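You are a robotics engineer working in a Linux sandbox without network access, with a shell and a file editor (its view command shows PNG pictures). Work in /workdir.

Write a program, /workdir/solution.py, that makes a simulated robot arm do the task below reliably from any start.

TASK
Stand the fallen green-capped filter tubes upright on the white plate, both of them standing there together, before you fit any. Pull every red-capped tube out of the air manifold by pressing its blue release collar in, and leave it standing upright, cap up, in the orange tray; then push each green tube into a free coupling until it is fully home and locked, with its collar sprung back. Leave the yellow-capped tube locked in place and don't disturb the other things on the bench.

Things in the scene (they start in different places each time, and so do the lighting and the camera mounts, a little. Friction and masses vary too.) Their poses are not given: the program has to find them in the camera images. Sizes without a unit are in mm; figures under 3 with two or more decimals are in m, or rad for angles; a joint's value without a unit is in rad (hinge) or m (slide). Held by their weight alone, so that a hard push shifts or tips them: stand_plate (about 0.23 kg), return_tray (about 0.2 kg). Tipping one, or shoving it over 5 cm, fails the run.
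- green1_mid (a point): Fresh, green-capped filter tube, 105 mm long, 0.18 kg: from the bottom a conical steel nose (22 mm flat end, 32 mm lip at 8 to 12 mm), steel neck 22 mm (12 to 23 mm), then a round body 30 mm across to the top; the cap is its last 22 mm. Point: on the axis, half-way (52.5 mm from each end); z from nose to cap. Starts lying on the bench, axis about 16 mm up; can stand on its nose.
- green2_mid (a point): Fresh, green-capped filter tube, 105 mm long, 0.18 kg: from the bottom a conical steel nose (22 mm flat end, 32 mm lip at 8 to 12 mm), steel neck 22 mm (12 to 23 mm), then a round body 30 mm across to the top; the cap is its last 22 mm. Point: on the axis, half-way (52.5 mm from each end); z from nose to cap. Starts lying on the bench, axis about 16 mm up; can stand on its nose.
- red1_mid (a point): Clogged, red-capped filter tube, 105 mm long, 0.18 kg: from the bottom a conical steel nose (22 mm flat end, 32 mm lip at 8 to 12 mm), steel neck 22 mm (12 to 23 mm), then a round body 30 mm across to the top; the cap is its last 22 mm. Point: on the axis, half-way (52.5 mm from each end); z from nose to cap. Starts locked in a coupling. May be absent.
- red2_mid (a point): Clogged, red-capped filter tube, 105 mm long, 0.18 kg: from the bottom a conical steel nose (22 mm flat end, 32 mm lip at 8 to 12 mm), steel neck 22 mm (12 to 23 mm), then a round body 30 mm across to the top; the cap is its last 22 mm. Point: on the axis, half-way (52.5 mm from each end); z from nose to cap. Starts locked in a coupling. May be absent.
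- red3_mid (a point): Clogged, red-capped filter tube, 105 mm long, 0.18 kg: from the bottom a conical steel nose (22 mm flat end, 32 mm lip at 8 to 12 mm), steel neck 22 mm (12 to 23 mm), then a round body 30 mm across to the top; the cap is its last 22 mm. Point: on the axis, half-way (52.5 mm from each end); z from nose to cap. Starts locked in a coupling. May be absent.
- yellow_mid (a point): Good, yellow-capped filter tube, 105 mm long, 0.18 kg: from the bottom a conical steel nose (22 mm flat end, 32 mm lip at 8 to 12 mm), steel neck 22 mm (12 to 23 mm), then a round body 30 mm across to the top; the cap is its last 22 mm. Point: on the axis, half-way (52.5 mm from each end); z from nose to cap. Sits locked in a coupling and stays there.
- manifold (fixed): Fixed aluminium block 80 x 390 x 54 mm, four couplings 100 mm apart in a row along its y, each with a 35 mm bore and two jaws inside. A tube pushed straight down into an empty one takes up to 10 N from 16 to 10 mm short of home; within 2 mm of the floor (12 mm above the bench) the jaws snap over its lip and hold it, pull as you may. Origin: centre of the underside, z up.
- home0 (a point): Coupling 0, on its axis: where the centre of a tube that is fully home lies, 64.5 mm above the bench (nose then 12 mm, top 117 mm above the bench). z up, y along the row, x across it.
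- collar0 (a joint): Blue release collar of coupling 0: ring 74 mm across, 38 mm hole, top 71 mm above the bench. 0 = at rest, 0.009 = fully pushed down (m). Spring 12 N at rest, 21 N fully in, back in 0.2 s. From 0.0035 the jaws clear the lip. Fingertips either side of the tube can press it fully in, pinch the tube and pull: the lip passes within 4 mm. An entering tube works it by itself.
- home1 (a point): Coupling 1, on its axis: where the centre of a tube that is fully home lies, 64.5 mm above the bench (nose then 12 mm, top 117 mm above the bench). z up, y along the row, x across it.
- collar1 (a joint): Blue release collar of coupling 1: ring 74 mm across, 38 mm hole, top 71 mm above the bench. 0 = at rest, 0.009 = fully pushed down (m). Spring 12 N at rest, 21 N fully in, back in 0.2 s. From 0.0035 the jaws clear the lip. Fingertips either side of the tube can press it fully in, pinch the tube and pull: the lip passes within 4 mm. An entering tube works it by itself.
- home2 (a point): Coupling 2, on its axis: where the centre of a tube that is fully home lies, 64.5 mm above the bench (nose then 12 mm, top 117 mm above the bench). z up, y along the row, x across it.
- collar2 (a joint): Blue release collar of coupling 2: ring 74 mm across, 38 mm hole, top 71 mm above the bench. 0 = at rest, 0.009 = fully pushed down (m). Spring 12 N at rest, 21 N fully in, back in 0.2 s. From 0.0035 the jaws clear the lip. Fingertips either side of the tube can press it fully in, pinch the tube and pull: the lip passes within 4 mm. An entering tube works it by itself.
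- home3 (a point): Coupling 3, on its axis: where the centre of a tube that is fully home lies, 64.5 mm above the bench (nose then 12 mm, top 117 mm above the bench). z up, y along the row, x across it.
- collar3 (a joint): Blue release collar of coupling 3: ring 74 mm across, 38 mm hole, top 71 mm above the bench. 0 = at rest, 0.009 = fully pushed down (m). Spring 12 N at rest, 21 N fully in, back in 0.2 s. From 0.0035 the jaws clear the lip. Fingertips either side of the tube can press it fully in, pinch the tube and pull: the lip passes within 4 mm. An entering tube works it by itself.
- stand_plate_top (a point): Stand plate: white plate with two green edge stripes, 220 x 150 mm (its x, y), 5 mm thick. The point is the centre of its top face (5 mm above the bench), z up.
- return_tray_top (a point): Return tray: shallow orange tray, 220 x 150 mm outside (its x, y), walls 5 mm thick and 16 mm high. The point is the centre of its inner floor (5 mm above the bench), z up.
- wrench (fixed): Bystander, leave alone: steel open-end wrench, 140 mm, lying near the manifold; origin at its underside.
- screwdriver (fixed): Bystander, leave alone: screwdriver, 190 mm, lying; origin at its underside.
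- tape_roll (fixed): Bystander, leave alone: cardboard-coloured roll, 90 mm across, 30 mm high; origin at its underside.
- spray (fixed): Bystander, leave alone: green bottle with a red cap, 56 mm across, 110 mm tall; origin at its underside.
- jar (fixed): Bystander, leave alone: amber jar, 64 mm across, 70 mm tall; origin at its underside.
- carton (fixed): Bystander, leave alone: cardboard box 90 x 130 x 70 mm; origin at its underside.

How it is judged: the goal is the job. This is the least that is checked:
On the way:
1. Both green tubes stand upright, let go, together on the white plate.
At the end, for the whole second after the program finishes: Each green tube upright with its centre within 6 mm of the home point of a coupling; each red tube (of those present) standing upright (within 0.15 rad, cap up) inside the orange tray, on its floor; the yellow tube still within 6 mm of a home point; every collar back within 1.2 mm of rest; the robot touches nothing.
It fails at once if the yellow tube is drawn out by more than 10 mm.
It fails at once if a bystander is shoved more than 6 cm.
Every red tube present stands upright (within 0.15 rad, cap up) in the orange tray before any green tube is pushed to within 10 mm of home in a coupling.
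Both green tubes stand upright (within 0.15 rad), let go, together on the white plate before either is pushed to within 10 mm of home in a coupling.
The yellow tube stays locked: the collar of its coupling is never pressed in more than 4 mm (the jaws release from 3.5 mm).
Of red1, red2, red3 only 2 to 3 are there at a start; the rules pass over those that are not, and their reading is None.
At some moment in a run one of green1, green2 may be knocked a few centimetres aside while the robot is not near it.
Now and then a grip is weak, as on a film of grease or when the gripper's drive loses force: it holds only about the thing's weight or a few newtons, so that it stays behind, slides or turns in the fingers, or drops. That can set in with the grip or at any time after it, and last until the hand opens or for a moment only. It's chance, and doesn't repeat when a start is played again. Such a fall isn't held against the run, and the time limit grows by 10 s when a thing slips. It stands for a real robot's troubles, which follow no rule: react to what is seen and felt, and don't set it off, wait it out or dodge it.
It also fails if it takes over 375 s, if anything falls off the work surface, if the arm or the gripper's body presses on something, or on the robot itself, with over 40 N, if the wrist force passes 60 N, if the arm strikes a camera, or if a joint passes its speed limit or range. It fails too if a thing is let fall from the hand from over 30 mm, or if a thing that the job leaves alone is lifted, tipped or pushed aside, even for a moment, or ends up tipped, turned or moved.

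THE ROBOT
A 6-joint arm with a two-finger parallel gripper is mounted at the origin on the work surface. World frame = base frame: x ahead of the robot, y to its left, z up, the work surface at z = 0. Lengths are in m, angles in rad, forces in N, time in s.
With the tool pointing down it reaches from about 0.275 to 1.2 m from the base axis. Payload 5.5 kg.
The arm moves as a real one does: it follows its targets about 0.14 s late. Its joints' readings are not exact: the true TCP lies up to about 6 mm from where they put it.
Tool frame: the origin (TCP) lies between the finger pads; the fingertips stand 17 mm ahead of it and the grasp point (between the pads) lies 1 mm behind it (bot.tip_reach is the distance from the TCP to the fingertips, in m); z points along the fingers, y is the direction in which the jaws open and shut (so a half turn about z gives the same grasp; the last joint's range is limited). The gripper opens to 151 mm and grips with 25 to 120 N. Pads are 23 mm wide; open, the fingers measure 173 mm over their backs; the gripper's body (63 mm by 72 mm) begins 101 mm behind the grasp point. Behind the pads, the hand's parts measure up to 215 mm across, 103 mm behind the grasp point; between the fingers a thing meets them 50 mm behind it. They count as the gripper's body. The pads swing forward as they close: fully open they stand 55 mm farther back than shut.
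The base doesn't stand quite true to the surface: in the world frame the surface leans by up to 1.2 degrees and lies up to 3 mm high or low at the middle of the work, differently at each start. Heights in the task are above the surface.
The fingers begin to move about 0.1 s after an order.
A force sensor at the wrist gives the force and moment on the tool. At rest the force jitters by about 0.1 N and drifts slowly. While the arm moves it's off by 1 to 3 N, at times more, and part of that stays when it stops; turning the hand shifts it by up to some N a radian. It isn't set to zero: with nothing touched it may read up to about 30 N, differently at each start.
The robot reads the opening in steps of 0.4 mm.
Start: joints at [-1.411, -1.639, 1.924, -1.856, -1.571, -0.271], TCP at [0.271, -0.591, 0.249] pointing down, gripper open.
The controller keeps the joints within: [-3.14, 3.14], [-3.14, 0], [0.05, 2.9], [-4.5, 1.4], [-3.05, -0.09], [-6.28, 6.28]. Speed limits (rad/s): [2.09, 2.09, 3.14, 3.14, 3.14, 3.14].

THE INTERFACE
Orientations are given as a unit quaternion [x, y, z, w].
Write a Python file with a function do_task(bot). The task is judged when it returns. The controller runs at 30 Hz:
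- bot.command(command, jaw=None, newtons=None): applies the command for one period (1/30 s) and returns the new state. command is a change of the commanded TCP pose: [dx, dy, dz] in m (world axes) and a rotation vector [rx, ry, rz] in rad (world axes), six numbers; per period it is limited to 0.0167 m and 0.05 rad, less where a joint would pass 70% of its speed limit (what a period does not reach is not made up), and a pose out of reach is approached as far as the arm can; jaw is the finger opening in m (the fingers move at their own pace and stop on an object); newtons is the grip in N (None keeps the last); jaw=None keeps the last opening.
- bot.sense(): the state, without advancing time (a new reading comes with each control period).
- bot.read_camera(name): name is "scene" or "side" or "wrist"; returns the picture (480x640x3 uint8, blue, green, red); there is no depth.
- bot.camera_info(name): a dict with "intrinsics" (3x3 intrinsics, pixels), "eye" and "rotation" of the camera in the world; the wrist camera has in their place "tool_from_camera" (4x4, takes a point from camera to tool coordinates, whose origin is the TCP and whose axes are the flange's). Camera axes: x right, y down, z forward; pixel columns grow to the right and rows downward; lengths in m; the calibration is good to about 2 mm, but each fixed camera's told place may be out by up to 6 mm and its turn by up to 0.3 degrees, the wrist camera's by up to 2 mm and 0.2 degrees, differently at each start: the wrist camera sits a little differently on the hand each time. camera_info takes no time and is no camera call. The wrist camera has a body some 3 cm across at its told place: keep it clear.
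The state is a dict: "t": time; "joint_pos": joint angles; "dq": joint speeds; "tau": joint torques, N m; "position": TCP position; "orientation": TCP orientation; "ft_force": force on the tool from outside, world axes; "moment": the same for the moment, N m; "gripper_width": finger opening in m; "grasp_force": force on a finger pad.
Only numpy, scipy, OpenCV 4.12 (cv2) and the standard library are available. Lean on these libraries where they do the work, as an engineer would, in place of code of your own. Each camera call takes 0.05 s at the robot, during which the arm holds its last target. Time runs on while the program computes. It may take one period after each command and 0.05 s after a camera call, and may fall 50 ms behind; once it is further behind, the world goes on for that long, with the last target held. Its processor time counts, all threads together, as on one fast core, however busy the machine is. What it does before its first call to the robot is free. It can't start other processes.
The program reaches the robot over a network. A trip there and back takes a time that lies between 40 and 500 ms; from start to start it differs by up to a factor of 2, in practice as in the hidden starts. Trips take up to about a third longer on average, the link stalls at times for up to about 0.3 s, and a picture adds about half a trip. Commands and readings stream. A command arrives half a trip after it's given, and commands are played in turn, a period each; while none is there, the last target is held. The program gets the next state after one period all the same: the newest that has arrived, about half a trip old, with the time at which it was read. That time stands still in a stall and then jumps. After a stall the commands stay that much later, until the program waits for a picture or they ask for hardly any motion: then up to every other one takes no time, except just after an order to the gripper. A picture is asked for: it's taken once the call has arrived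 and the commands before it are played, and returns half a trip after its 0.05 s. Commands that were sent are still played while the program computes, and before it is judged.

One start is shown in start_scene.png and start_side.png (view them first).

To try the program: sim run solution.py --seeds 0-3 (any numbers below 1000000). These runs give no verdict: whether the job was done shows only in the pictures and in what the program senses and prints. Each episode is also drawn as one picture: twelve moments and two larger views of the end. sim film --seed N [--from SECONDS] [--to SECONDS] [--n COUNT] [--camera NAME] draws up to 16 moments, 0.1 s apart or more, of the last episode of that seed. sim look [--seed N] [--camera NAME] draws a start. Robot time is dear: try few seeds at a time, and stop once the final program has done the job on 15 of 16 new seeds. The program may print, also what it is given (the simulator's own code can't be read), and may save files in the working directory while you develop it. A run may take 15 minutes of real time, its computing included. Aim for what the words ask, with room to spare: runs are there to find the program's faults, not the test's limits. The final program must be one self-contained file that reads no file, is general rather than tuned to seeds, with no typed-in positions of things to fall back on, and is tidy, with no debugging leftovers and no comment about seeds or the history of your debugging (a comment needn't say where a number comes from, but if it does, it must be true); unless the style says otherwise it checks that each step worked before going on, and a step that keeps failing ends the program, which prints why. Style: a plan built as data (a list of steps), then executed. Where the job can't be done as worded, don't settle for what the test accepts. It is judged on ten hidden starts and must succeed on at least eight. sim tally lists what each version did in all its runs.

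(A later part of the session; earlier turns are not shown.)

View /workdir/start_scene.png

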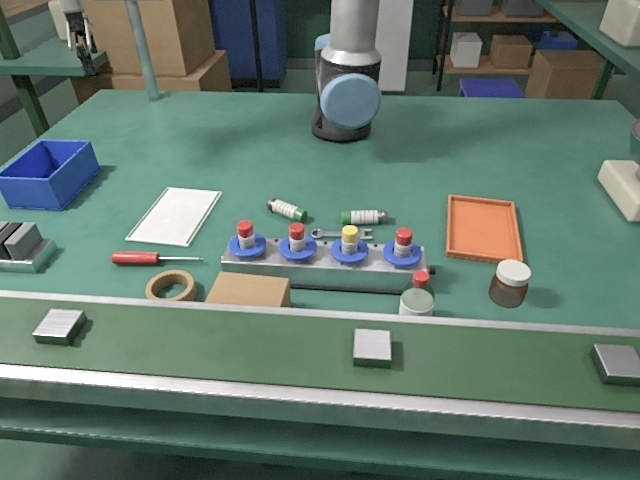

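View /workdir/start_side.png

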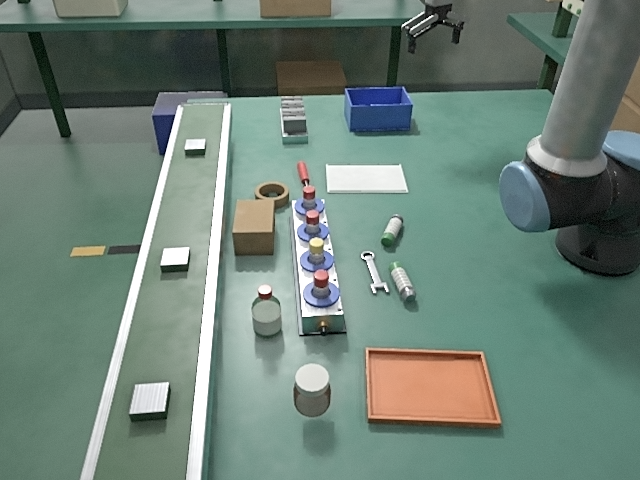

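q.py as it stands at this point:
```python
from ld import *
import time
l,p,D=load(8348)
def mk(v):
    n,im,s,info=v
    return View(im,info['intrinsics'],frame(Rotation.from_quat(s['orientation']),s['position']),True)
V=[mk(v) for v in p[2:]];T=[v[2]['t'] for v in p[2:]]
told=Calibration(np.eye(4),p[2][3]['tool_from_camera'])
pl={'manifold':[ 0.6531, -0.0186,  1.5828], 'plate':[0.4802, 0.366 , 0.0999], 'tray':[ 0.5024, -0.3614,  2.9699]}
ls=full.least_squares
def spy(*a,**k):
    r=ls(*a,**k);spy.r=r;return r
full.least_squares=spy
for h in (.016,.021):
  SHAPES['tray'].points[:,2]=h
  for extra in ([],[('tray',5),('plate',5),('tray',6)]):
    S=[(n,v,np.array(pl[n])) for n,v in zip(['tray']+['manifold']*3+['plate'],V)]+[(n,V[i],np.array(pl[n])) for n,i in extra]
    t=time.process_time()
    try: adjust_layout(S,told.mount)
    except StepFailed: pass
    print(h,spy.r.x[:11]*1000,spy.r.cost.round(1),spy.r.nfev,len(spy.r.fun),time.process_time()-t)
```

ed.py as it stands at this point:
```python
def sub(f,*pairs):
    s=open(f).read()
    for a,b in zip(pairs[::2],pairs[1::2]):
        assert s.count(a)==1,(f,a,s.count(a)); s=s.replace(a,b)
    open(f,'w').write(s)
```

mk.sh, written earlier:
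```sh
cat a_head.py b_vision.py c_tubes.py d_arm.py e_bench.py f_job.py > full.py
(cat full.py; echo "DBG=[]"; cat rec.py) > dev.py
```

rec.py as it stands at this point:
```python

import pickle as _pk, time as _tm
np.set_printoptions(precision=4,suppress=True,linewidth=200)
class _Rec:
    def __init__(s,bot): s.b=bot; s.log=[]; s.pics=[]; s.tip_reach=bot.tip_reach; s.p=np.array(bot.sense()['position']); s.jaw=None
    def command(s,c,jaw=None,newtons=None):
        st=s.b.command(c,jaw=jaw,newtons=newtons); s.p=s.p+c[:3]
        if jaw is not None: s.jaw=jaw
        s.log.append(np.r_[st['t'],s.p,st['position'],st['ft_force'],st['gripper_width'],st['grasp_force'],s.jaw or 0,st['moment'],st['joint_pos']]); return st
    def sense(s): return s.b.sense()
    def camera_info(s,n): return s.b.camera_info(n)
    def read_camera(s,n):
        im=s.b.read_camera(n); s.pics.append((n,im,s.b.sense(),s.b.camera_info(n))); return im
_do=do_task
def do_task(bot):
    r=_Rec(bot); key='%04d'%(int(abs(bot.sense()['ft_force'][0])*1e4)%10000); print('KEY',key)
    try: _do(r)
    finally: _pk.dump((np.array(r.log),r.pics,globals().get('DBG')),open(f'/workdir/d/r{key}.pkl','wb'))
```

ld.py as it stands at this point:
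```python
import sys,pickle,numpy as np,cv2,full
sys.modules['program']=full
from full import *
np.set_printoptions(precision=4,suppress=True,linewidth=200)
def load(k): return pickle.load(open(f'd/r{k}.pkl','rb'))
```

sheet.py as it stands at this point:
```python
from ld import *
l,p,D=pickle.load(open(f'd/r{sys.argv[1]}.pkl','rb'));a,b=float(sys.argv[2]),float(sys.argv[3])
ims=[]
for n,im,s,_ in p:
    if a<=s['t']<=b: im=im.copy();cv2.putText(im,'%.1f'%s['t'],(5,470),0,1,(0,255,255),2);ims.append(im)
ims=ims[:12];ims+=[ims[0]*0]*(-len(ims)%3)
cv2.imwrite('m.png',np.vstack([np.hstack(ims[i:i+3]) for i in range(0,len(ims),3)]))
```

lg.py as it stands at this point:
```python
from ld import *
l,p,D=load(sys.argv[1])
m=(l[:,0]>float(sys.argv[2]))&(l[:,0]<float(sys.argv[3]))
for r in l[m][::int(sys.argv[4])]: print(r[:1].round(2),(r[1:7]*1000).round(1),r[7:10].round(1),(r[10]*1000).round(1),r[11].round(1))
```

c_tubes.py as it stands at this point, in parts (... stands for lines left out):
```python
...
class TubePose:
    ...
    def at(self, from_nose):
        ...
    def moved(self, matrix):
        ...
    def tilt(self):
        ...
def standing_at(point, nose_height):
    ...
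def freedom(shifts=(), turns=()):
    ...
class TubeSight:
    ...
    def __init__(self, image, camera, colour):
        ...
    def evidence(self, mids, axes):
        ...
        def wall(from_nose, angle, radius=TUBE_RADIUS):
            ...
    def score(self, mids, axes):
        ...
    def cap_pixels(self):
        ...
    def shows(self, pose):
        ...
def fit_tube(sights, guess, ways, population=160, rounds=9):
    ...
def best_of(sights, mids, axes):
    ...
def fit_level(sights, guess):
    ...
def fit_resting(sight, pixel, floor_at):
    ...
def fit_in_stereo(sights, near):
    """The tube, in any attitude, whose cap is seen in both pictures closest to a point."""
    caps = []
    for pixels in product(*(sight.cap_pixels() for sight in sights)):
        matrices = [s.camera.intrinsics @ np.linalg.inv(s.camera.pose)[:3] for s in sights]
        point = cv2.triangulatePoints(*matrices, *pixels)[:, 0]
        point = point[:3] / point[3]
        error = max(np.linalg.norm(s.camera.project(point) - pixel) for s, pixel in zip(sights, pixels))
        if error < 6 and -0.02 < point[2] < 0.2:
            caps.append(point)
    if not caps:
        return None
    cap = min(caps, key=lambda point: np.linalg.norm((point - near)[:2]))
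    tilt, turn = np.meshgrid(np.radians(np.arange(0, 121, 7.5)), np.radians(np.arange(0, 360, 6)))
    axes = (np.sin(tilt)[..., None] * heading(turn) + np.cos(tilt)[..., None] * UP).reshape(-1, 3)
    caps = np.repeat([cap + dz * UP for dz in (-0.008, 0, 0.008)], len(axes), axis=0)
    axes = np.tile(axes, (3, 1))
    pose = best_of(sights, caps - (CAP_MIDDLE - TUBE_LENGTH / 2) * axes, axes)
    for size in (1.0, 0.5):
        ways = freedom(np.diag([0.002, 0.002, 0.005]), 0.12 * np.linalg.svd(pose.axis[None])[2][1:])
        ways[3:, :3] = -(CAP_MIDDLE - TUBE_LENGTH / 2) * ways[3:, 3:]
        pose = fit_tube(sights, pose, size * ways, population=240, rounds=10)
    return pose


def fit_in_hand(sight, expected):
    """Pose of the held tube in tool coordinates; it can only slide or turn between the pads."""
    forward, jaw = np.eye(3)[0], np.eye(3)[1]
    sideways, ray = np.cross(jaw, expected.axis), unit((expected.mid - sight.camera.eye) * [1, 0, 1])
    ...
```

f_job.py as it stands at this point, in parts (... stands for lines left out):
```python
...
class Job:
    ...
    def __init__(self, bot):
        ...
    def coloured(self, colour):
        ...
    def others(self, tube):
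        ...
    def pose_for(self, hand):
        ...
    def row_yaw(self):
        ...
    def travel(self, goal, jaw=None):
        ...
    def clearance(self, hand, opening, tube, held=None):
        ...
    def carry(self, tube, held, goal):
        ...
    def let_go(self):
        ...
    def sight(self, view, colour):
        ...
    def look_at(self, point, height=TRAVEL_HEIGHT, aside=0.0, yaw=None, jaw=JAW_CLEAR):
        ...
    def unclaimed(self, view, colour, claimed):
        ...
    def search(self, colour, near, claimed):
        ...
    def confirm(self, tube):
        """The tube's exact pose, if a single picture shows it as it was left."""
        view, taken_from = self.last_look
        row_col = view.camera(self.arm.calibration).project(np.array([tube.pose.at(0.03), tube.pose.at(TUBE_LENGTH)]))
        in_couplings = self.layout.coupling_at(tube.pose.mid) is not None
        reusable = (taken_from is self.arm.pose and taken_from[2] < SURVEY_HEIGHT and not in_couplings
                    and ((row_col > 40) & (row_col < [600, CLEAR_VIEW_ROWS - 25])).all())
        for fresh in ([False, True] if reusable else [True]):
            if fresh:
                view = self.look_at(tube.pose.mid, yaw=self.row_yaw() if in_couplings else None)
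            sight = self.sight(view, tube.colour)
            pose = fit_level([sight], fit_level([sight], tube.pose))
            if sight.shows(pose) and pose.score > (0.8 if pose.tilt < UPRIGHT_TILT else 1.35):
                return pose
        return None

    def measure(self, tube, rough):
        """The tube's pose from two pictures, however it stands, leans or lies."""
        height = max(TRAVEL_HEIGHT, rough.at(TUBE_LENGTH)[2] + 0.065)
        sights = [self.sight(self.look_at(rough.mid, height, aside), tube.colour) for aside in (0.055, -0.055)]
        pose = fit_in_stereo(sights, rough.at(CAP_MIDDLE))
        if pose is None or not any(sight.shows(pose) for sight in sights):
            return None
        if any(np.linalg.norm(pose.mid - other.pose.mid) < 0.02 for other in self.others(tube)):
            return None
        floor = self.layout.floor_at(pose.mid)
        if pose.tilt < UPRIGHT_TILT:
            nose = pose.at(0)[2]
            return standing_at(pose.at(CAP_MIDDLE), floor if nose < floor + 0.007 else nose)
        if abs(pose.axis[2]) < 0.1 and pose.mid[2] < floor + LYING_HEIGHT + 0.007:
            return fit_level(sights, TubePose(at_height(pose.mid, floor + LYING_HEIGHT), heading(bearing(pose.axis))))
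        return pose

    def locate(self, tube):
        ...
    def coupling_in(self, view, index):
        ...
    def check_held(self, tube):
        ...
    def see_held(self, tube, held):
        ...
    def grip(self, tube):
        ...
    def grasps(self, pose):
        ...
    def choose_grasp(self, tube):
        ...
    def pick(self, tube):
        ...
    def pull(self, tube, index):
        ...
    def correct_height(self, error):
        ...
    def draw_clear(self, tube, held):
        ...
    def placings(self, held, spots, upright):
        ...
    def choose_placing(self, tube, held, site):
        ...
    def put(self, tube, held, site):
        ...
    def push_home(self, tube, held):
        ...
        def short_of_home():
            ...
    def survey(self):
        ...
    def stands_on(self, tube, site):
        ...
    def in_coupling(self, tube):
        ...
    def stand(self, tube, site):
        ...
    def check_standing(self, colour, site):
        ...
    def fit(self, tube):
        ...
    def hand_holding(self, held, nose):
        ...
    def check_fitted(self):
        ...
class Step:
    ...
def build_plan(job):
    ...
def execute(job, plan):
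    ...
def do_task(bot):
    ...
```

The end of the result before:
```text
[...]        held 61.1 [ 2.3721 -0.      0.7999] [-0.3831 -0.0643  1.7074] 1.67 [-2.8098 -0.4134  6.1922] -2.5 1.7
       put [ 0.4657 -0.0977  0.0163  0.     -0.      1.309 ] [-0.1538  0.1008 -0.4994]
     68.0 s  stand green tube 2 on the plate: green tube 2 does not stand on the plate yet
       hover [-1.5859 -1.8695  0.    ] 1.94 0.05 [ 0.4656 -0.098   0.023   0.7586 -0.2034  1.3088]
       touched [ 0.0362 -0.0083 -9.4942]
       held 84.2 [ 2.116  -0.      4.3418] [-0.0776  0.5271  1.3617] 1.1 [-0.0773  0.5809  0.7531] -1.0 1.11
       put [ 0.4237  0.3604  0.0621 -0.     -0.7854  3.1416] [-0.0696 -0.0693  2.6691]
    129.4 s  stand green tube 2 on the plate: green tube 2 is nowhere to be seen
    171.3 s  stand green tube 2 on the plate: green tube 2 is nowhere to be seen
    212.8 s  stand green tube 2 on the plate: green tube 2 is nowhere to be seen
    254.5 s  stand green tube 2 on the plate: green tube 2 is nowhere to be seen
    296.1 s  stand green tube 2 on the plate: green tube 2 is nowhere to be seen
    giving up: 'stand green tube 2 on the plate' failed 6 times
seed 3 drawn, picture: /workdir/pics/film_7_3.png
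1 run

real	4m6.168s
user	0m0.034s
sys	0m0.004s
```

```bash
cd /workdir; ls -la d; wc -l *_*.py; sim film --seed 3 --from 84 --to 96 --n 12 --camera wrist
```

View /workdir/pics/part_3_3.png

```text
total 84020
drwxr-xr-x 2 agent agent     4096 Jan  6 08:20 .
drwxr-xr-x 4 agent agent     4096 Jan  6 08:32 ..
-rw-r--r-- 1 agent agent  9224554 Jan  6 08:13 p170.pkl
-rw-r--r-- 1 agent agent  9224554 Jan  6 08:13 p821.pkl
-rw-r--r-- 1 agent agent 67108864 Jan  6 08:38 r8348.pkl
-rw-r--r-- 1 agent agent   459350 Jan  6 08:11 w0.png
  119 a_head.py
  182 b_vision.py
  165 c_tubes.py
  159 d_arm.py
   93 e_bench.py
  542 f_job.py
 1260 total
picture: /workdir/pics/part_3_3.png
```

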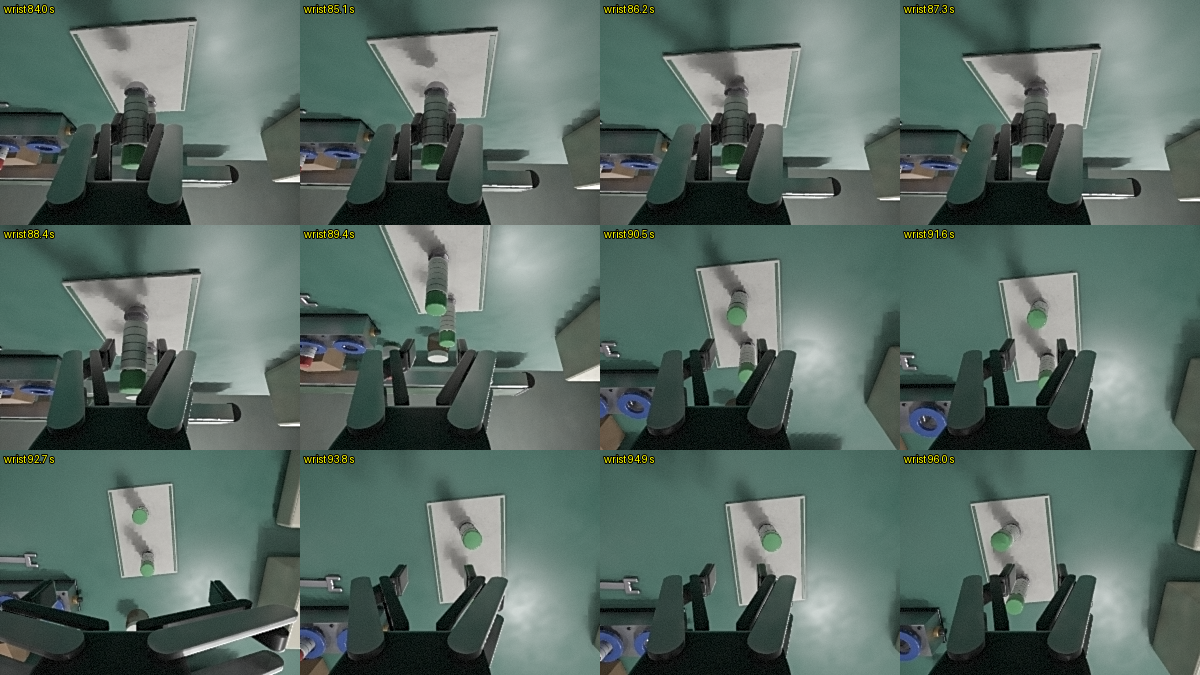

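```bash
cd /workdir; cat > q.py <<'E'
from ld import *
u=pickle._Unpickler(open('d/r8348.pkl','rb'))
try: u.load()
except Exception as e: print(e)
p=[v for v in u.memo.values() if isinstance(v,tuple) and len(v)==4 and isinstance(v[0],str) and v[0] in('wrist','scene','side')]
l=[v for v in u.memo.values() if isinstance(v,np.ndarray) and v.ndim==2 and v.shape[0]>1000][0]
print(len(p),p[-1][2]['t'])
pickle.dump((l,p[:40],[]),open('d/rA.pkl','wb'))
E
python3 q.py; rm d/r8348.pkl
python3 - <<'E'
from ed import sub
sub('rec.py',"s.pics.append((n,im,","s.pics.append((n,im if 0 else im,","    finally: _pk.dump((np.array(r.log),r.pics,globals().get('DBG')),open(f'/workdir/d/r{key}.pkl','wb'))",
"    finally: _pk.dump((np.array(r.log),[(n,cv2.imencode('.png',im)[1] if len(r.pics)<100 else cv2.imencode('.jpg',im,[1,97])[1],s,i) for n,im,s,i in r.pics],globals().get('DBG')),open(f'/workdir/d/r{key}.pkl','wb'))")
sub('ld.py',"def load(k): return pickle.load(open(f'd/r{k}.pkl','rb'))","""def load(k):
    l,p,D=pickle.load(open(f'd/r{k}.pkl','rb'))
    return l,[(n,im if im.ndim==3 else cv2.imdecode(im,1),s,i) for n,im,s,i in p],D
def views(k):
    l,p,D=load(k)
    V=[View(im,i['intrinsics'],frame(Rotation.from_quat(s['orientation']),s['position']),True) for n,im,s,i in p[2:]];T=[v[2]['t'] for v in p[2:]]
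    F=[View(im,i['intrinsics'],frame(Rotation.from_quat(i['rotation']),i['eye']),False) for n,im,s,i in p[:2]]
    told=Calibration(np.eye(4),p[2][3]['tool_from_camera'])
    r={n:match_shape(s,F,told,*WORK_AREA,0.005,np.radians(np.arange(0,180,5))) for n,s in SHAPES.items()}
    a,b=sorted(('plate','tray'),key=lambda n:r[n][1])
    S=[(n,v,match_shape(SHAPES[n],[v],told,r[n][:2],(.03,.03),.002,r[n][2]+np.radians(np.arange(-8,9)))) for n,v in zip([a]+['manifold']*3+[b],V)]
    cal,pl=adjust_layout(S,told.mount)
    return T,V,cal,Layout(pl),D
""")
sub('sheet.py',"pickle.load(open(f'd/r{sys.argv[1]}.pkl','rb'))","load(sys.argv[1])")
E
cat > q.py <<'E'
from ld import *
T,V,cal,L,D=views('A');prev=None
for t,v in zip(T,V):
    if not(39<t<41 or 89<t<105): continue
    s=TubeSight(v.image,v.camera(cal),'green')
    for px in s.cap_pixels():
        f=s.camera.point_at_height(px,.099);q=fit_level([s],standing_at(f,.005))
        print(round(t,1),px.round(),q.mid,s.evidence(q.mid[None],q.axis[None])[0].round(2),round(q.score,2))
    if prev: print('   stereo',fit_in_stereo([prev,s],np.array([.42,.36,.1])))
    prev=s
E
python3 q.py; python3 sheet.py A 89 97
```

View /workdir/m.png

```text

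71 189.4167
40.0 [291. 199.] [0.5343 0.373  0.0575] [0.73 0.02 0.23] 0.84
91.5 [288. 200.] [0.4278 0.3585 0.0575] [ 0.73 -0.    0.08] 0.76
91.5 [303. 332.] [0.5363 0.3723 0.0575] [0.37 0.25 0.44] 0.79
   stereo TubePose(mid=array([0.5247, 0.3378, 0.0854]), axis=array([0.257 , 0.8504, 0.459 ]), score=np.float64(0.7776171151548624))
93.0 [294. 141.] [0.4283 0.3583 0.0575] [ 0.83  0.02 -0.1 ] 0.81
93.0 [310. 257.] [0.536  0.372  0.0575] [0.7  0.02 0.41] 0.89
   stereo TubePose(mid=array([0.4445, 0.3965, 0.1004]), axis=array([-0.3975, -0.9089,  0.126 ]), score=np.float64(0.9398641336709261))
94.5 [372. 196.] [0.4276 0.358  0.0575] [0.7  0.04 0.29] 0.85
   stereo TubePose(mid=array([0.455 , 0.3269, 0.094 ]), axis=array([-0.6425,  0.7546,  0.1334]), score=np.float64(0.9457450255751609))
95.9 [210. 196.] [0.4278 0.3585 0.0575] [0.7  0.05 0.24] 0.85
95.9 [240. 333.] [0.536  0.3722 0.0575] [0.7  0.21 0.55] 1.13
   stereo TubePose(mid=array([0.4663, 0.3399, 0.0999]), axis=array([-0.9069,  0.4212,  0.0071]), score=np.float64(0.9539269380271436))
97.8 [354.  99.] [0.4279 0.3594 0.0575] [ 0.85  0.02 -0.18] 0.8
97.8 [365. 221.] [0.5353 0.3723 0.0575] [0.68 0.01 0.43] 0.87
   stereo TubePose(mid=array([0.4558, 0.3876, 0.0996]), axis=array([-0.6874, -0.7055,  0.1726]), score=np.float64(0.9315967749804259))
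99.3 [370. 196.] [0.4277 0.3582 0.0575] [0.72 0.02 0.25] 0.84
   stereo TubePose(mid=array([0.4508, 0.3916, 0.0828]), axis=array([-0.5209, -0.8181,  0.2437]), score=np.float64(0.9244517553597689))
100.8 [208. 196.] [0.4279 0.3587 0.0575] [0.71 0.02 0.27] 0.84
100.8 [239. 333.] [0.536  0.3724 0.0575] [0.73 0.2  0.61] 1.17
   stereo TubePose(mid=array([0.4661, 0.3407, 0.1019]), axis=array([-0.912 ,  0.4099, -0.0149]), score=np.float64(0.983968610316515))
102.7 [350. 264.] [0.4289 0.3578 0.0575] [0.63 0.02 0.42] 0.82
102.7 [358. 347.] [0.537  0.3721 0.0575] [0.2  0.14 0.46] 0.52
   stereo TubePose(mid=array([0.4672, 0.3399, 0.0999]), axis=array([-0.9122,  0.4073, -0.0436]), score=np.float64(0.9772416378371418))
104.4 [373. 195.] [0.428  0.3581 0.0575] [0.7  0.01 0.26] 0.82
   stereo TubePose(mid=array([0.4293, 0.3208, 0.0779]), axis=array([0.0756, 0.9432, 0.3236]), score=np.float64(0.9763248808681966))
```

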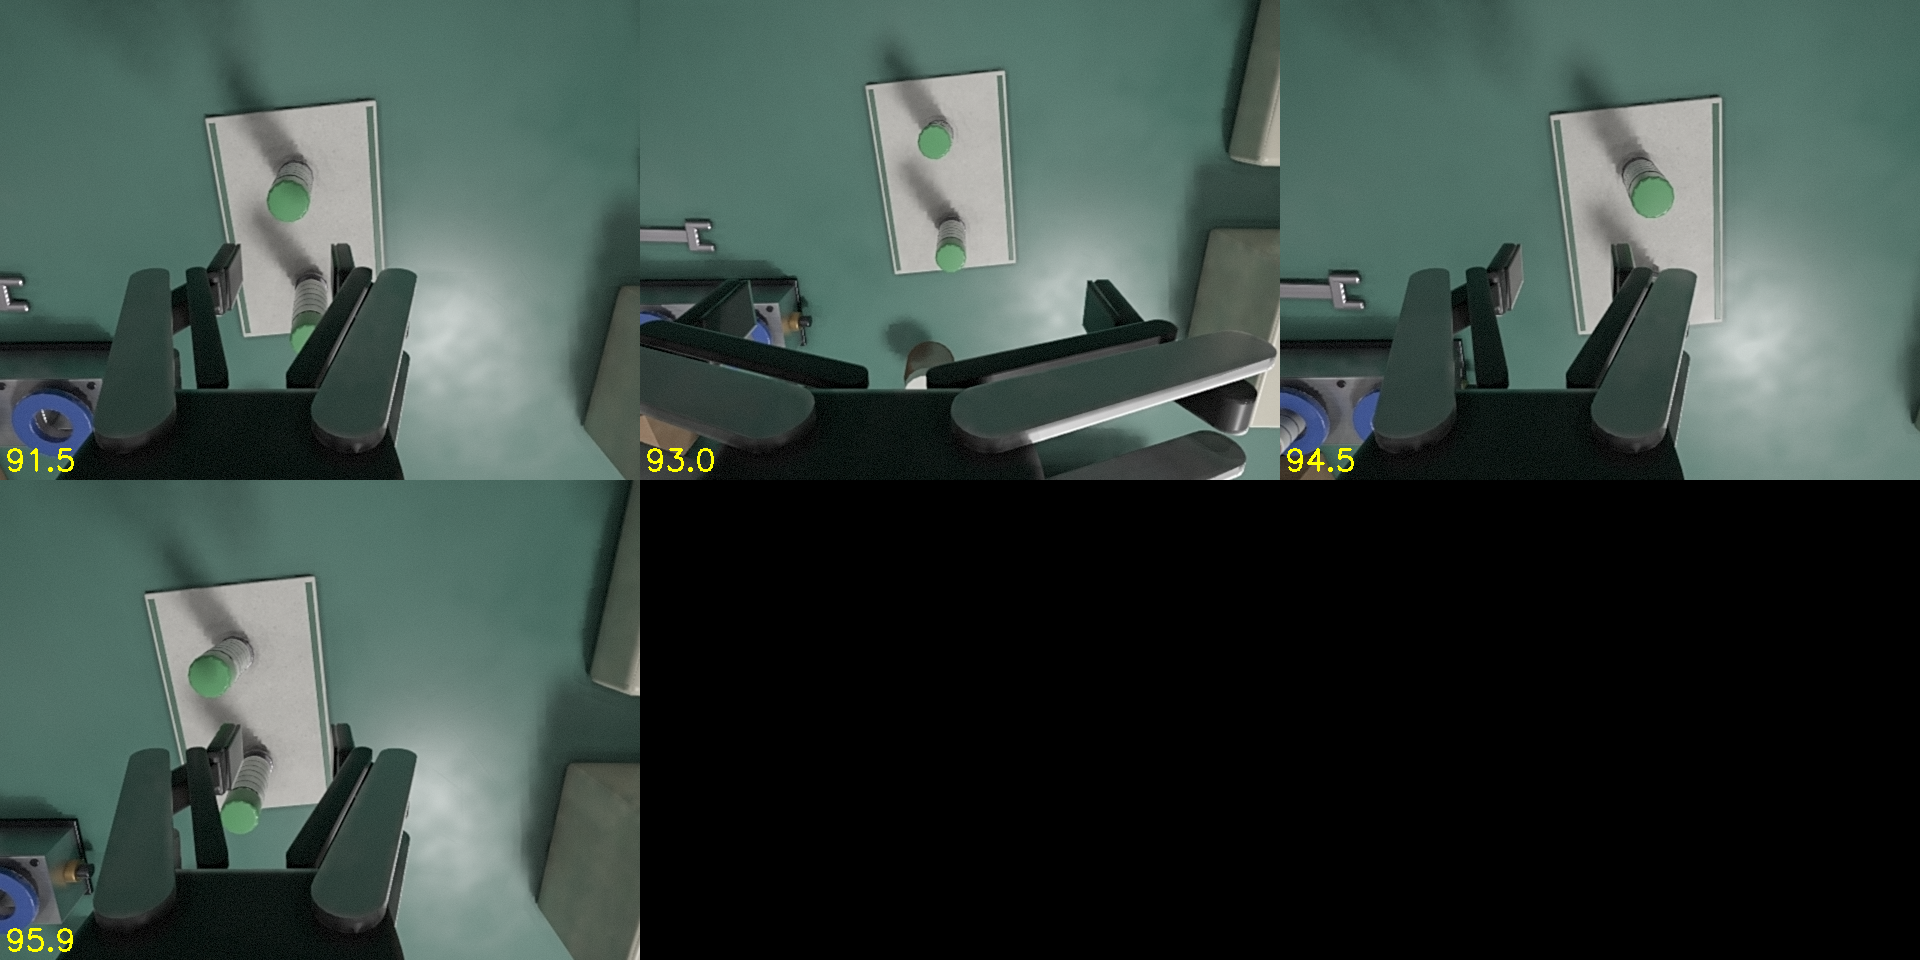

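```bash
cd /workdir; python3 - <<'E'
from ed import sub
sub('c_tubes.py',"""        pose = fit_tube(sights, pose, size * ways, population=240, rounds=10)
    return pose
""","""        pose = fit_tube(sights, pose, size * ways, population=240, rounds=10)
    # Only the rings can vouch for a tilt, and those of an upright tube hardly show from above.
    if pose.tilt > 2 * UPRIGHT_TILT and any(sight.shows(pose) for sight in sights):
        return pose
    pose = TubePose(cap - (CAP_MIDDLE - TUBE_LENGTH / 2) * UP, UP)
    pose = fit_tube(sights, pose, freedom(np.diag([0.002, 0.002, 0.005])))
    return pose if any(sight.shows(pose) for sight in sights) else None
""","closest to a point.","closest to a point, or None.")
sub('f_job.py',"pose.score > (0.8 if pose.tilt < UPRIGHT_TILT else 1.35)","(pose.tilt < UPRIGHT_TILT or pose.score > 1.35)",
"        if pose is None or not any(sight.shows(pose) for sight in sights):\n            return None\n        if any(","        if pose is None or any(",
"standing_at(pose.at(CAP_MIDDLE), floor","standing_at(pose.mid, floor","(0.055, -0.055)]\n        pose","(0.07, -0.07)]\n        pose")
E
sed -i 's/echo "DBG=\[\]"/echo "DBG=[];ATTEMPTS=${1:-4}"/' mk.sh; sh mk.sh 3; python3 q.py | grep stereo; time sim run dev.py --seeds 4
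```

```text
   stereo TubePose(mid=array([0.5343, 0.3724, 0.0614]), axis=array([0., 0., 1.]), score=np.float64(0.8075320672243833))
   stereo TubePose(mid=array([0.4288, 0.3582, 0.0528]), axis=array([0., 0., 1.]), score=np.float64(0.7886286567896605))
   stereo TubePose(mid=array([0.4288, 0.3586, 0.0537]), axis=array([0., 0., 1.]), score=np.float64(0.835915047582239))
   stereo TubePose(mid=array([0.428 , 0.3583, 0.0562]), axis=array([0., 0., 1.]), score=np.float64(0.8508110949769616))
   stereo TubePose(mid=array([0.4277, 0.3589, 0.0584]), axis=array([0., 0., 1.]), score=np.float64(0.8142453262582421))
   stereo TubePose(mid=array([0.4281, 0.359 , 0.0547]), axis=array([0., 0., 1.]), score=np.float64(0.8073313363827765))
   stereo TubePose(mid=array([0.4281, 0.3583, 0.0559]), axis=array([0., 0., 1.]), score=np.float64(0.8387000841088592))
   stereo TubePose(mid=array([0.4284, 0.3582, 0.056 ]), axis=array([0., 0., 1.]), score=np.float64(0.8011087208637035))
   stereo TubePose(mid=array([0.4283, 0.3581, 0.0579]), axis=array([0., 0., 1.]), score=np.float64(0.8081843531690538))
seed 4: ran (183.73 s, 3.48 s of it while the program computed)
  peaks (forces smoothed over 0.04 s; joint_speed as a share of its limit): {'wrist_N': 23.74, 'joint_speed': 0.5}
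  printed:
    KEY 9512
       cal [-0.0004 -0.0062  1.      0.0047] [ 0.1264 -1.012   0.0431] {'manifold': array([ 0.6765, -0.002 ,  1.464 ]), 'plate': array([ 0.4785, -0.3639, -0.0066]), 'tray': array([0.5076, 0.3546, 0.0025])}
     15.3 s  done: survey the bench
       hover [ 1.1627 -0.8086  0.    ] 1.83 0.05 [ 0.488   0.1191  0.023  -0.7162 -0.3223 -1.148 ]
       touched [ 0.1313 -0.0247 -2.4859]
       held 30.9 [-3.0976  0.      9.1498] [ 0.8754  0.0101 -1.6734] 1.42 [ 1.125  -0.0206 -1.767 ] 1.3 1.44
       put [ 0.5248 -0.3642  0.0618 -0.     -0.7854 -3.1416] [ 0.0132  0.0759 -1.1663]
     38.6 s  done: stand green tube 1 on the plate
       hover [-0.9552  0.9158  0.    ] 1.93 0.05 [ 0.472  -0.111   0.023   0.7526 -0.2247  1.2806]
       touched [ 0.0463 -0.0133 -4.2242]
       held 55.3 [-1.6347 -0.      8.0162] [-0.365   0.0483  1.9433] 1.18 [-0.3116 -0.1274  2.694 ] 2.2 1.22
       put [ 0.4235 -0.3567  0.062  -0.7854  0.      1.5708] [-0.0961  0.0713  2.4153]
     61.6 s  done: stand green tube 2 on the plate
     61.6 s  done: check the plate
       coupling [0.0544 0.0219 0.    ] [ 0.1805  0.0949 64.5   ]
       collar 2.0200869650031095
       pressed [-10.394    2.6135  18.9946]
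       gripped [-5.6504 -0.2429 22.2839] 47.69716553083981
       held 72.4 [ 1.1286  0.     14.2133] [ 0.9206  0.1969 -0.5013] 1.36 [0.0516 0.0176 2.5852] 1.2 1.39
       held 76.8 [ 1.1286  0.     14.2133] [ 0.7196  0.2004 -0.1107] 1.09 [-0.1013 -0.0347  2.9477] 1.2 1.13
       put [ 0.5738  0.3548  0.0717 -0.     -0.      3.1416] [-0.0088 -0.0152  4.6724]
     81.2 s  done: move red tube 1 to the tray
       coupling [-0.1978  0.2756  0.    ] [-0.03    0.0643 64.5   ]
       collar 0.07098864272286898
       pressed [-11.0843   1.1431  19.2866]
       gripped [-5.9536  0.2228 22.2142] 50.020776872438546
       held 91.7 [ 1.1466  0.     14.2199] [ 0.4786  0.2133 -1.7936] 1.25 [-0.5086  0.0042  1.7324] 1.4 1.26
       held 95.5 [ 1.1466  0.     14.2199] [ 0.9305  0.3487 -3.288 ] 0.99 [0.0391 0.0892 0.0119] 1.4 1.02
       put [ 0.5088  0.3546  0.0717 -0.     -0.      3.1416] [-0.0778 -0.0306  2.7843]
    100.6 s  done: move red tube 2 to the tray
       coupling [-0.3957  0.6159  0.    ] [ 0.0598 -0.1368 64.5   ]
       collar 0.27567894607535837
       pressed [-10.9698  -0.6388  19.1584]
       gripped [-5.8998 -0.1497 22.1031] 50.40757179521279
       held 111.9 [ 1.133  -0.     14.2656] [ 0.4185  0.205  -1.7473] 1.28 [-0.6257 -0.0797  1.9858] 1.5 1.3
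       held 115.4 [ 1.133  -0.     14.2656] [ 0.9059  0.3024 -3.3997] 1.19 [ 0.3887  0.1978 -1.5092] 0.8 1.21
       put [ 0.4438  0.3545  0.0718 -0.     -0.      3.1416] [-0.1141 -0.0458  3.0602]
    120.3 s  done: move red tube 3 to the tray
    122.9 s  done: check the tray
    127.6 s  done: check the plate
       held 135.4 [ 0.178   0.     33.8025] [ 0.0763  0.0188 -1.0048] 1.24 [-0.743  -0.1559  2.0131] 0.7 1.24
       coupling [-0.0479 -0.2627  0.    ]
       pushed -2.225323108857095 [ 0.672  -0.0521  0.0975] [-5.3842  2.7597 21.0854]
       tug [-1.1712  0.2276  2.466 ] [ 1.4972 -0.9482 -7.5622]
    149.7 s  done: fit green tube 1
       held 158.4 [ 0.1206  0.     33.7972] [ 0.8098 -0.0062 -3.563 ] 1.32 [ 0.0887 -0.1517 -0.9811] 0.8 1.34
       coupling [-0.2824  0.1415  0.    ]
       pushed -2.8826900811985725 [0.6824 0.0478 0.0968] [-5.9982  1.5454 21.1288]
       tug [-1.2431  0.1269  2.4768] [ 1.742  -0.5978 -7.8906]
    172.9 s  done: fit green tube 2
    177.4 s  done: check the manifold
    181.6 s  done: check the tray
    the job is done
seed 4 drawn, picture: /workdir/pics/film_8_4.png
1 run

real	3m14.738s
user	0m0.021s
sys	0m0.008s
```

View /workdir/pics/film_8_4.png

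```bash
cd /workdir; python3 lg.py 9512 135 150 8; python3 lg.py 9512 64 73 6
```

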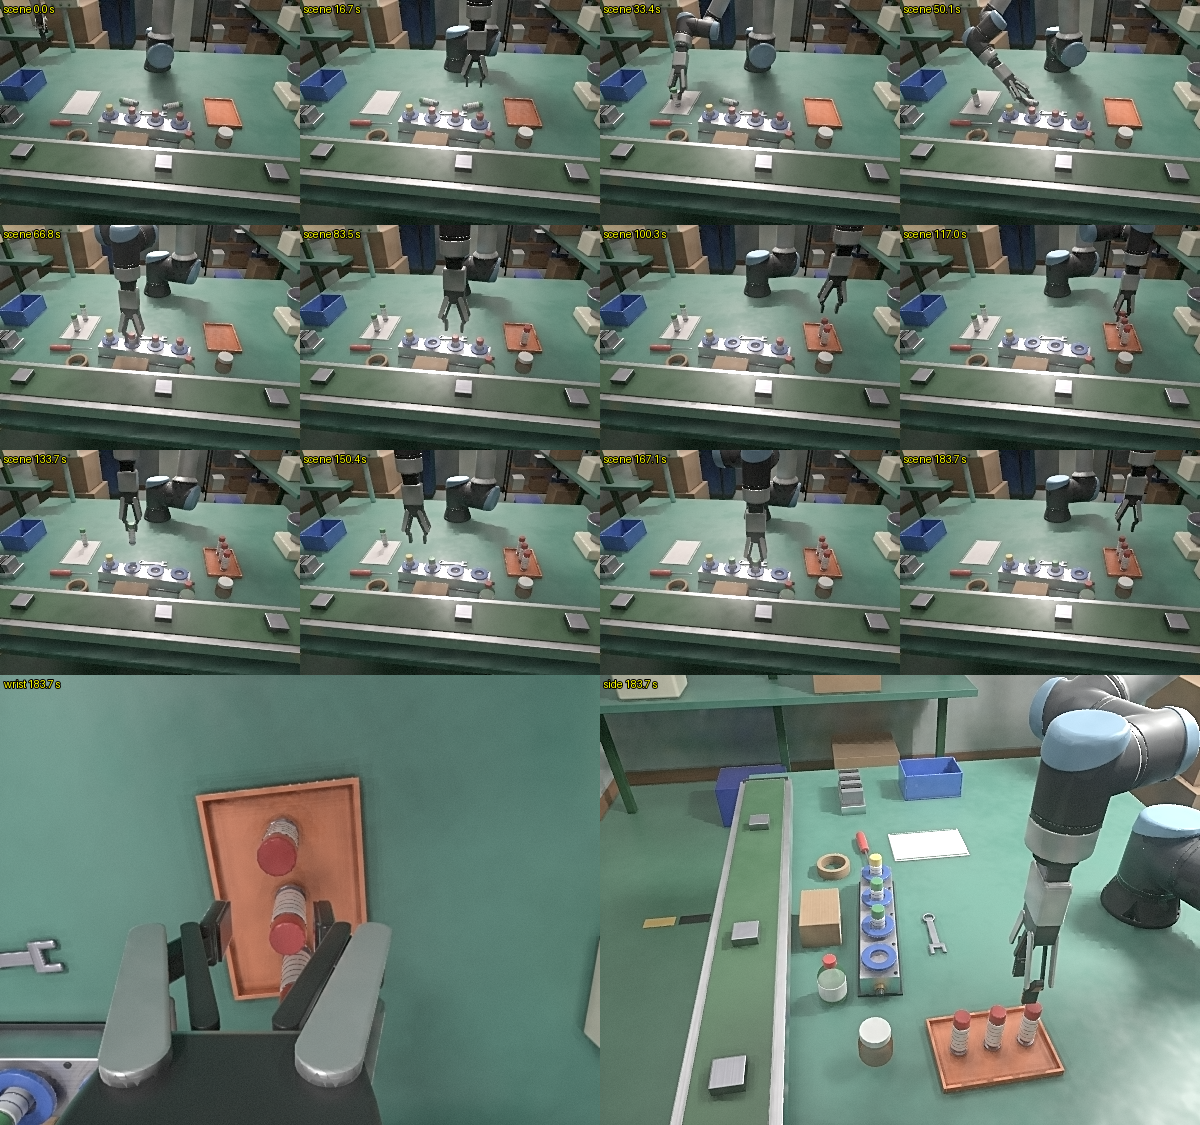

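```text
[135.03] [671.4 -50.4 219.4 671.2 -50.4 219.2] [-11.6   0.4  -5.3] 28.2 40.1
[135.86] [671.4 -50.5 210.9 671.3 -50.4 219.2] [-11.6   0.3  -5.1] 28.2 40.1
[136.13] [671.4 -50.8 185.9 671.4 -50.5 214.2] [-11.3   0.4  -4.1] 28.2 40.1
[136.4] [671.4 -51.  168.9 671.3 -50.7 192.1] [-12.    1.   -5.5] 28.2 40.1
[136.66] [671.4 -51.  168.4 671.  -50.8 171.7] [-11.8   0.4  -6. ] 28.2 40.1
[136.93] [671.4 -51.  168.4 671.2 -50.9 168.3] [-11.3   0.2  -5.1] 28.2 40.1
[137.2] [671.3 -51.  164.8 671.2 -50.9 168.2] [-11.3   0.2  -5.2] 28.2 40.1
[137.46] [671.3 -51.  160.7 671.2 -51.  165.8] [-10.9   0.4  -5.3] 28.2 40.1
[137.72] [671.3 -51.1 156.6 671.2 -51.  161.7] [-11.1   0.3  -5.2] 28.2 40.1
[137.99] [671.3 -51.1 152.5 671.2 -51.  157.6] [-10.9   0.   -5.2] 28.2 40.1
[138.27] [671.3 -51.1 148.5 671.2 -51.  153.4] [-11.   -0.1  -5. ] 28.2 40.1
[138.53] [671.3 -51.1 144.4 671.2 -51.  149.3] [-11.4   0.3  -4.9] 28.2 40.1
[138.79] [671.3 -51.2 140.3 671.2 -51.1 145.4] [-11.2   0.1  -5.5] 28.2 40.1
[139.05] [671.3 -51.2 136.2 671.2 -51.1 141.4] [-11.5   0.2  -5.2] 28.2 40.1
[139.32] [671.3 -51.2 132.1 671.2 -51.1 137.3] [-11.5   0.   -5.3] 28.2 40.1
[139.58] [671.3 -51.2 129.4 671.2 -51.1 133.2] [-11.2   0.2  -5.7] 28.2 40.1
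[139.87] [671.3 -51.2 128.6 671.1 -51.2 129.5] [-11.6   0.4  -5.1] 28.2 40.1
[140.12] [671.3 -51.2 126.6 671.2 -51.2 128.9] [-11.4   0.2  -5.1] 28.2 40.1
[140.38] [671.3 -51.3 124.5 671.2 -51.2 127.1] [-11.1   0.3  -5.2] 28.2 40.1
[140.66] [671.3 -51.3 122.5 671.2 -51.2 125. ] [-11.5   0.3  -5.3] 28.2 40.1
[140.93] [671.3 -51.3 120.5 671.2 -51.2 122.9] [-11.2   0.3  -5.3] 28.2 40.1
[141.19] [671.3 -51.3 118.4 671.2 -51.2 120.9] [-11.3   1.3  -3.7] 28.2 40.2
[141.46] [671.3 -51.3 116.7 671.7 -51.2 119.5] [-12.8   2.9   5.8] 28.2 41.3
[141.72] [671.3 -51.3 115.1 672.  -51.3 117.9] [-12.3   3.1   8.2] 28.2 41.4
[141.98] [671.3 -51.3 113.8 672.1 -51.3 116.7] [-11.8   3.1   9. ] 28.2 41.5
[142.26] [671.3 -51.3 112.4 671.7 -51.2 114.5] [-9.4  1.8 -1.9] 28.2 40.4
[142.52] [671.3 -51.3 112.2 671.5 -51.2 112.8] [-10.4   2.2  -2.1] 28.2 40.5
[142.79] [671.3 -51.3 111.4 671.5 -51.2 112.5] [-10.7   2.2  -1.4] 28.2 40.5
[143.05] [671.3 -51.3 110.7 671.5 -51.2 111.8] [-10.8   1.9  -2.1] 28.2 40.5
[143.32] [671.3 -51.3 110.  671.5 -51.2 111.1] [-11.3   2.1  -2. ] 28.2 40.5
[143.57] [671.3 -51.4 109.2 671.5 -51.2 110.4] [-11.    1.9  -1.9] 28.2 40.5
[143.86] [671.3 -51.4 108.4 671.4 -51.2 109.5] [-11.2   2.3  -1.7] 28.2 40.5
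[144.13] [671.3 -51.4 107.7 671.4 -51.2 108.8] [-11.2   2.   -1.9] 28.2 40.5
[144.39] [671.3 -51.4 107.  671.4 -51.2 108.1] [-11.    2.   -2.3] 28.2 40.5
[144.67] [671.3 -51.4 106.2 671.  -51.2 106.8] [-11.4   0.2  -5.4] 28.2 41.4
[144.93] [671.3 -51.4 105.3 671.2 -51.3 106.2] [-11.3   0.4  -5.3] 28.2 41.4
[145.19] [671.3 -51.4 104.5 671.2 -51.3 105.4] [-11.1   0.2  -5. ] 28.2 41.4
[145.46] [671.3 -51.4 103.7 671.3 -51.4 104.8] [-12.5   0.9  -0.3] 28.2 42.1
[145.72] [671.3 -51.4 103.5 671.8 -51.4 104.6] [-15.    2.2  10. ] 28.2 43.2
[145.99] [671.3 -51.4 103.3 672.  -51.5 104.6] [-16.1   2.8  14. ] 28.2 43.7
[146.26] [671.3 -51.4 103.2 672.1 -51.5 104.6] [-16.7   3.1  15.6] 28.2 43.9
[146.29] [671.3 -51.4 104.6 672.1 -51.5 104.6] [-16.7   3.1  15.9] 28.2 43.9
[146.79] [671.3 -51.4 104.6 672.  -51.5 104.6] [-16.2   2.3  10.9] 28.2 43.7
[147.06] [671.3 -51.4 105.  671.4 -51.4 104.8] [-12.8   0.8   0.4] 28.2 42.1
[147.32] [671.3 -51.4 105.8 671.3 -51.4 104.8] [-11.6   0.4  -3.9] 28.2 41.6
[147.59] [671.3 -51.4 106.5 671.2 -51.3 105.4] [-11.3   0.5  -5.4] 28.2 41.5
[147.86] [671.3 -51.4 107.3 671.2 -51.3 106.1] [-11.7   0.6  -5.1] 28.2 41.5
[148.12] [671.3 -51.4 108.  671.1 -51.3 106.9] [-11.3  -0.   -6.9] 28.2 41.4
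[148.39] [671.3 -51.4 106.7 670.8 -51.2 107.1] [ -9.2  -0.9 -14.8] 28.2 40.9
[148.66] [671.3 -51.4 105.3 670.7 -51.2 106.9] [-11.2   0.2  -8.1] 28.2 42.0
[148.93] [671.3 -51.4 105.3 671.3 -51.4 105.3] [-11.2   0.6  -3.6] 49.4 0.0
[149.19] [671.3 -51.3 124.9 671.3 -51.4 105.3] [-11.5   0.2  -3.6] 50.1 0.0
[149.47] [671.4 -51.  172.7 670.9 -51.2 116.4] [-10.9   0.7  -4.7] 50.1 0.0
[149.73] [671.  -51.4 182.1 671.6 -51.1 161.7] [-12.1   1.1  -3. ] 50.1 0.0
[149.99] [640.9 -93.2 182.4 671.5 -51.2 181.5] [-10.9   0.6  -3.3] 50.1 0.0
[64.15] [694.9 -53.2 179.7 696.1 -53.3 179.7] [-11.1   0.   -3.6] 50.1 0.0
[64.34] [671.3 -50.6 179.7 696.1 -53.3 179.7] [-10.9   0.3  -3.8] 50.1 0.0
[64.55] [671.3 -50.6 179.4 681.2 -51.8 179.7] [-12.    0.   -3.5] 39.2 0.0
[64.74] [671.3 -50.7 162.7 671.9 -50.7 179.8] [-11.3   0.6  -3.4] 39.2 0.0
[64.94] [671.3 -51.  125.2 671.6 -50.7 176.5] [-10.8   0.9  -3.2] 39.2 0.0
[65.14] [671.2 -51.1  98.7 671.7 -50.9 151.5] [-12.2  -0.3  -3.6] 39.2 0.0
[65.35] [671.2 -51.1  96.3 671.2 -51.  114.6] [-12.    1.7  -4.9] 39.2 0.0
[65.54] [671.2 -51.1  96.3 671.  -51.1  98.6] [-11.   -0.1  -5. ] 39.2 0.0
[65.74] [671.2 -51.1  96.3 671.2 -51.1  96.4] [-11.5   0.3  -3.6] 39.2 0.0
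[65.94] [671.2 -51.2  95.1 671.2 -51.1  96.3] [-11.5   0.2  -3.6] 39.2 0.0
[66.14] [671.2 -51.2  93.3 671.3 -51.2  96.1] [-11.2   0.   -3.5] 39.2 0.0
[66.34] [671.2 -51.2  91.5 671.2 -51.2  94.6] [-11.5   0.5  -3.6] 39.2 0.0
[66.54] [671.2 -51.2  89.8 671.2 -51.2  92.8] [-11.4   0.6  -3.3] 39.2 0.0
[66.74] [671.2 -51.2  88.4 671.3 -51.2  91.5] [-18.1   2.5   9.4] 39.2 6.3
[66.94] [671.2 -51.2  84.7 671.3 -51.2  89.9] [-18.4   2.1  10.5] 39.2 7.0
[67.13] [671.2 -51.2  83.9 671.3 -51.3  88. ] [-20.6   2.5  13.6] 39.2 8.3
[67.35] [671.2 -51.2  83.9 671.3 -51.3  85. ] [-21.4   3.1  15.4] 39.2 9.4
[67.55] [671.2 -51.2  83.9 671.3 -51.3  84.7] [-21.7   2.8  15.5] 39.2 9.4
[67.74] [671.2 -51.2  83.9 671.3 -51.3  84.6] [-21.7   3.   15.4] 39.2 9.4
[67.95] [671.2 -51.2  83.9 672.  -51.7  85.1] [-12.7  -1.7  15.7] 31.5 9.5
[68.14] [671.2 -51.2  84.1 672.3 -51.8  85.5] [-17.1   0.2  18.5] 28.5 47.7
[68.33] [671.2 -51.2  84.8 672.7 -51.7  85.5] [-12.1   0.6  14.4] 29.6 20.6
[68.53] [671.2 -51.2  85.6 672.7 -51.7  85.9] [-11.7   0.5  13.8] 29.6 19.5
[68.74] [671.2 -51.2  86.4 672.7 -51.7  86.6] [-11.3   0.6  13.2] 29.6 19.1
[68.94] [671.2 -51.2  87.1 672.7 -51.7  87.4] [-10.9   0.3  12.6] 29.6 18.7
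[69.14] [671.2 -51.2  87.9 672.7 -51.7  88.1] [-10.    0.1  11.1] 28.5 46.7
[69.34] [671.2 -51.2  88.7 672.7 -51.7  88.8] [-9.5  0.1 10.3] 28.5 46.5
[69.54] [671.2 -51.2  89.4 672.7 -51.7  89.6] [-9.2 -0.2  9.6] 28.5 46.2
[69.74] [671.2 -51.2  90.2 672.7 -51.7  90.3] [-8.3 -0.1  8.1] 28.5 45.8
[69.93] [671.2 -51.2  91.  672.6 -51.6  90.8] [-5.9 -0.7  2.6] 28.5 43.2
[70.15] [671.2 -51.2  91.7 672.2 -51.5  91.2] [-5.9 -0.3 -2.9] 28.2 41.5
[70.35] [671.2 -51.2  91.9 671.7 -51.3  91.5] [-7.8 -0.8 -6.3] 28.2 40.2
[70.54] [671.2 -51.2  95.1 671.4 -51.3  91.8] [-8.4 -0.3 -7.1] 28.2 40.3
[70.74] [671.2 -51.1 108.8 671.2 -51.2  92.2] [-9. -1. -8.] 28.2 40.3
[70.94] [671.3 -51.  124.4 670.9 -51.1  98.5] [ -8.7  -0.9 -10.3] 28.2 40.6
[71.14] [671.3 -50.9 140.  671.2 -51.  113.3] [-10.9  -0.5  -4.8] 28.2 41.4
[71.27] [671.3 -50.8 154.6 671.2 -51.  123. ] [-11.5  -0.5  -5.6] 28.2 41.4
[71.53] [671.3 -50.8 159.4 671.4 -50.9 141.1] [-10.3   0.2  -5.9] 28.2 41.4
[71.74] [671.3 -50.8 159.5 671.2 -50.8 152.6] [-10.9   0.6  -4.3] 28.2 41.4
[71.93] [671.3 -50.8 159.5 671.3 -50.8 158.7] [-11.3   0.5  -4.7] 28.2 41.4
[72.78] [668.6 -50.5 159.5 671.1 -50.7 159.3] [-11.2   0.4  -5.3] 28.2 41.4
[72.97] [639.2 -47.3 159.5 671.  -50.7 159.3] [-10.9   0.   -5.1] 28.2 41.4
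```

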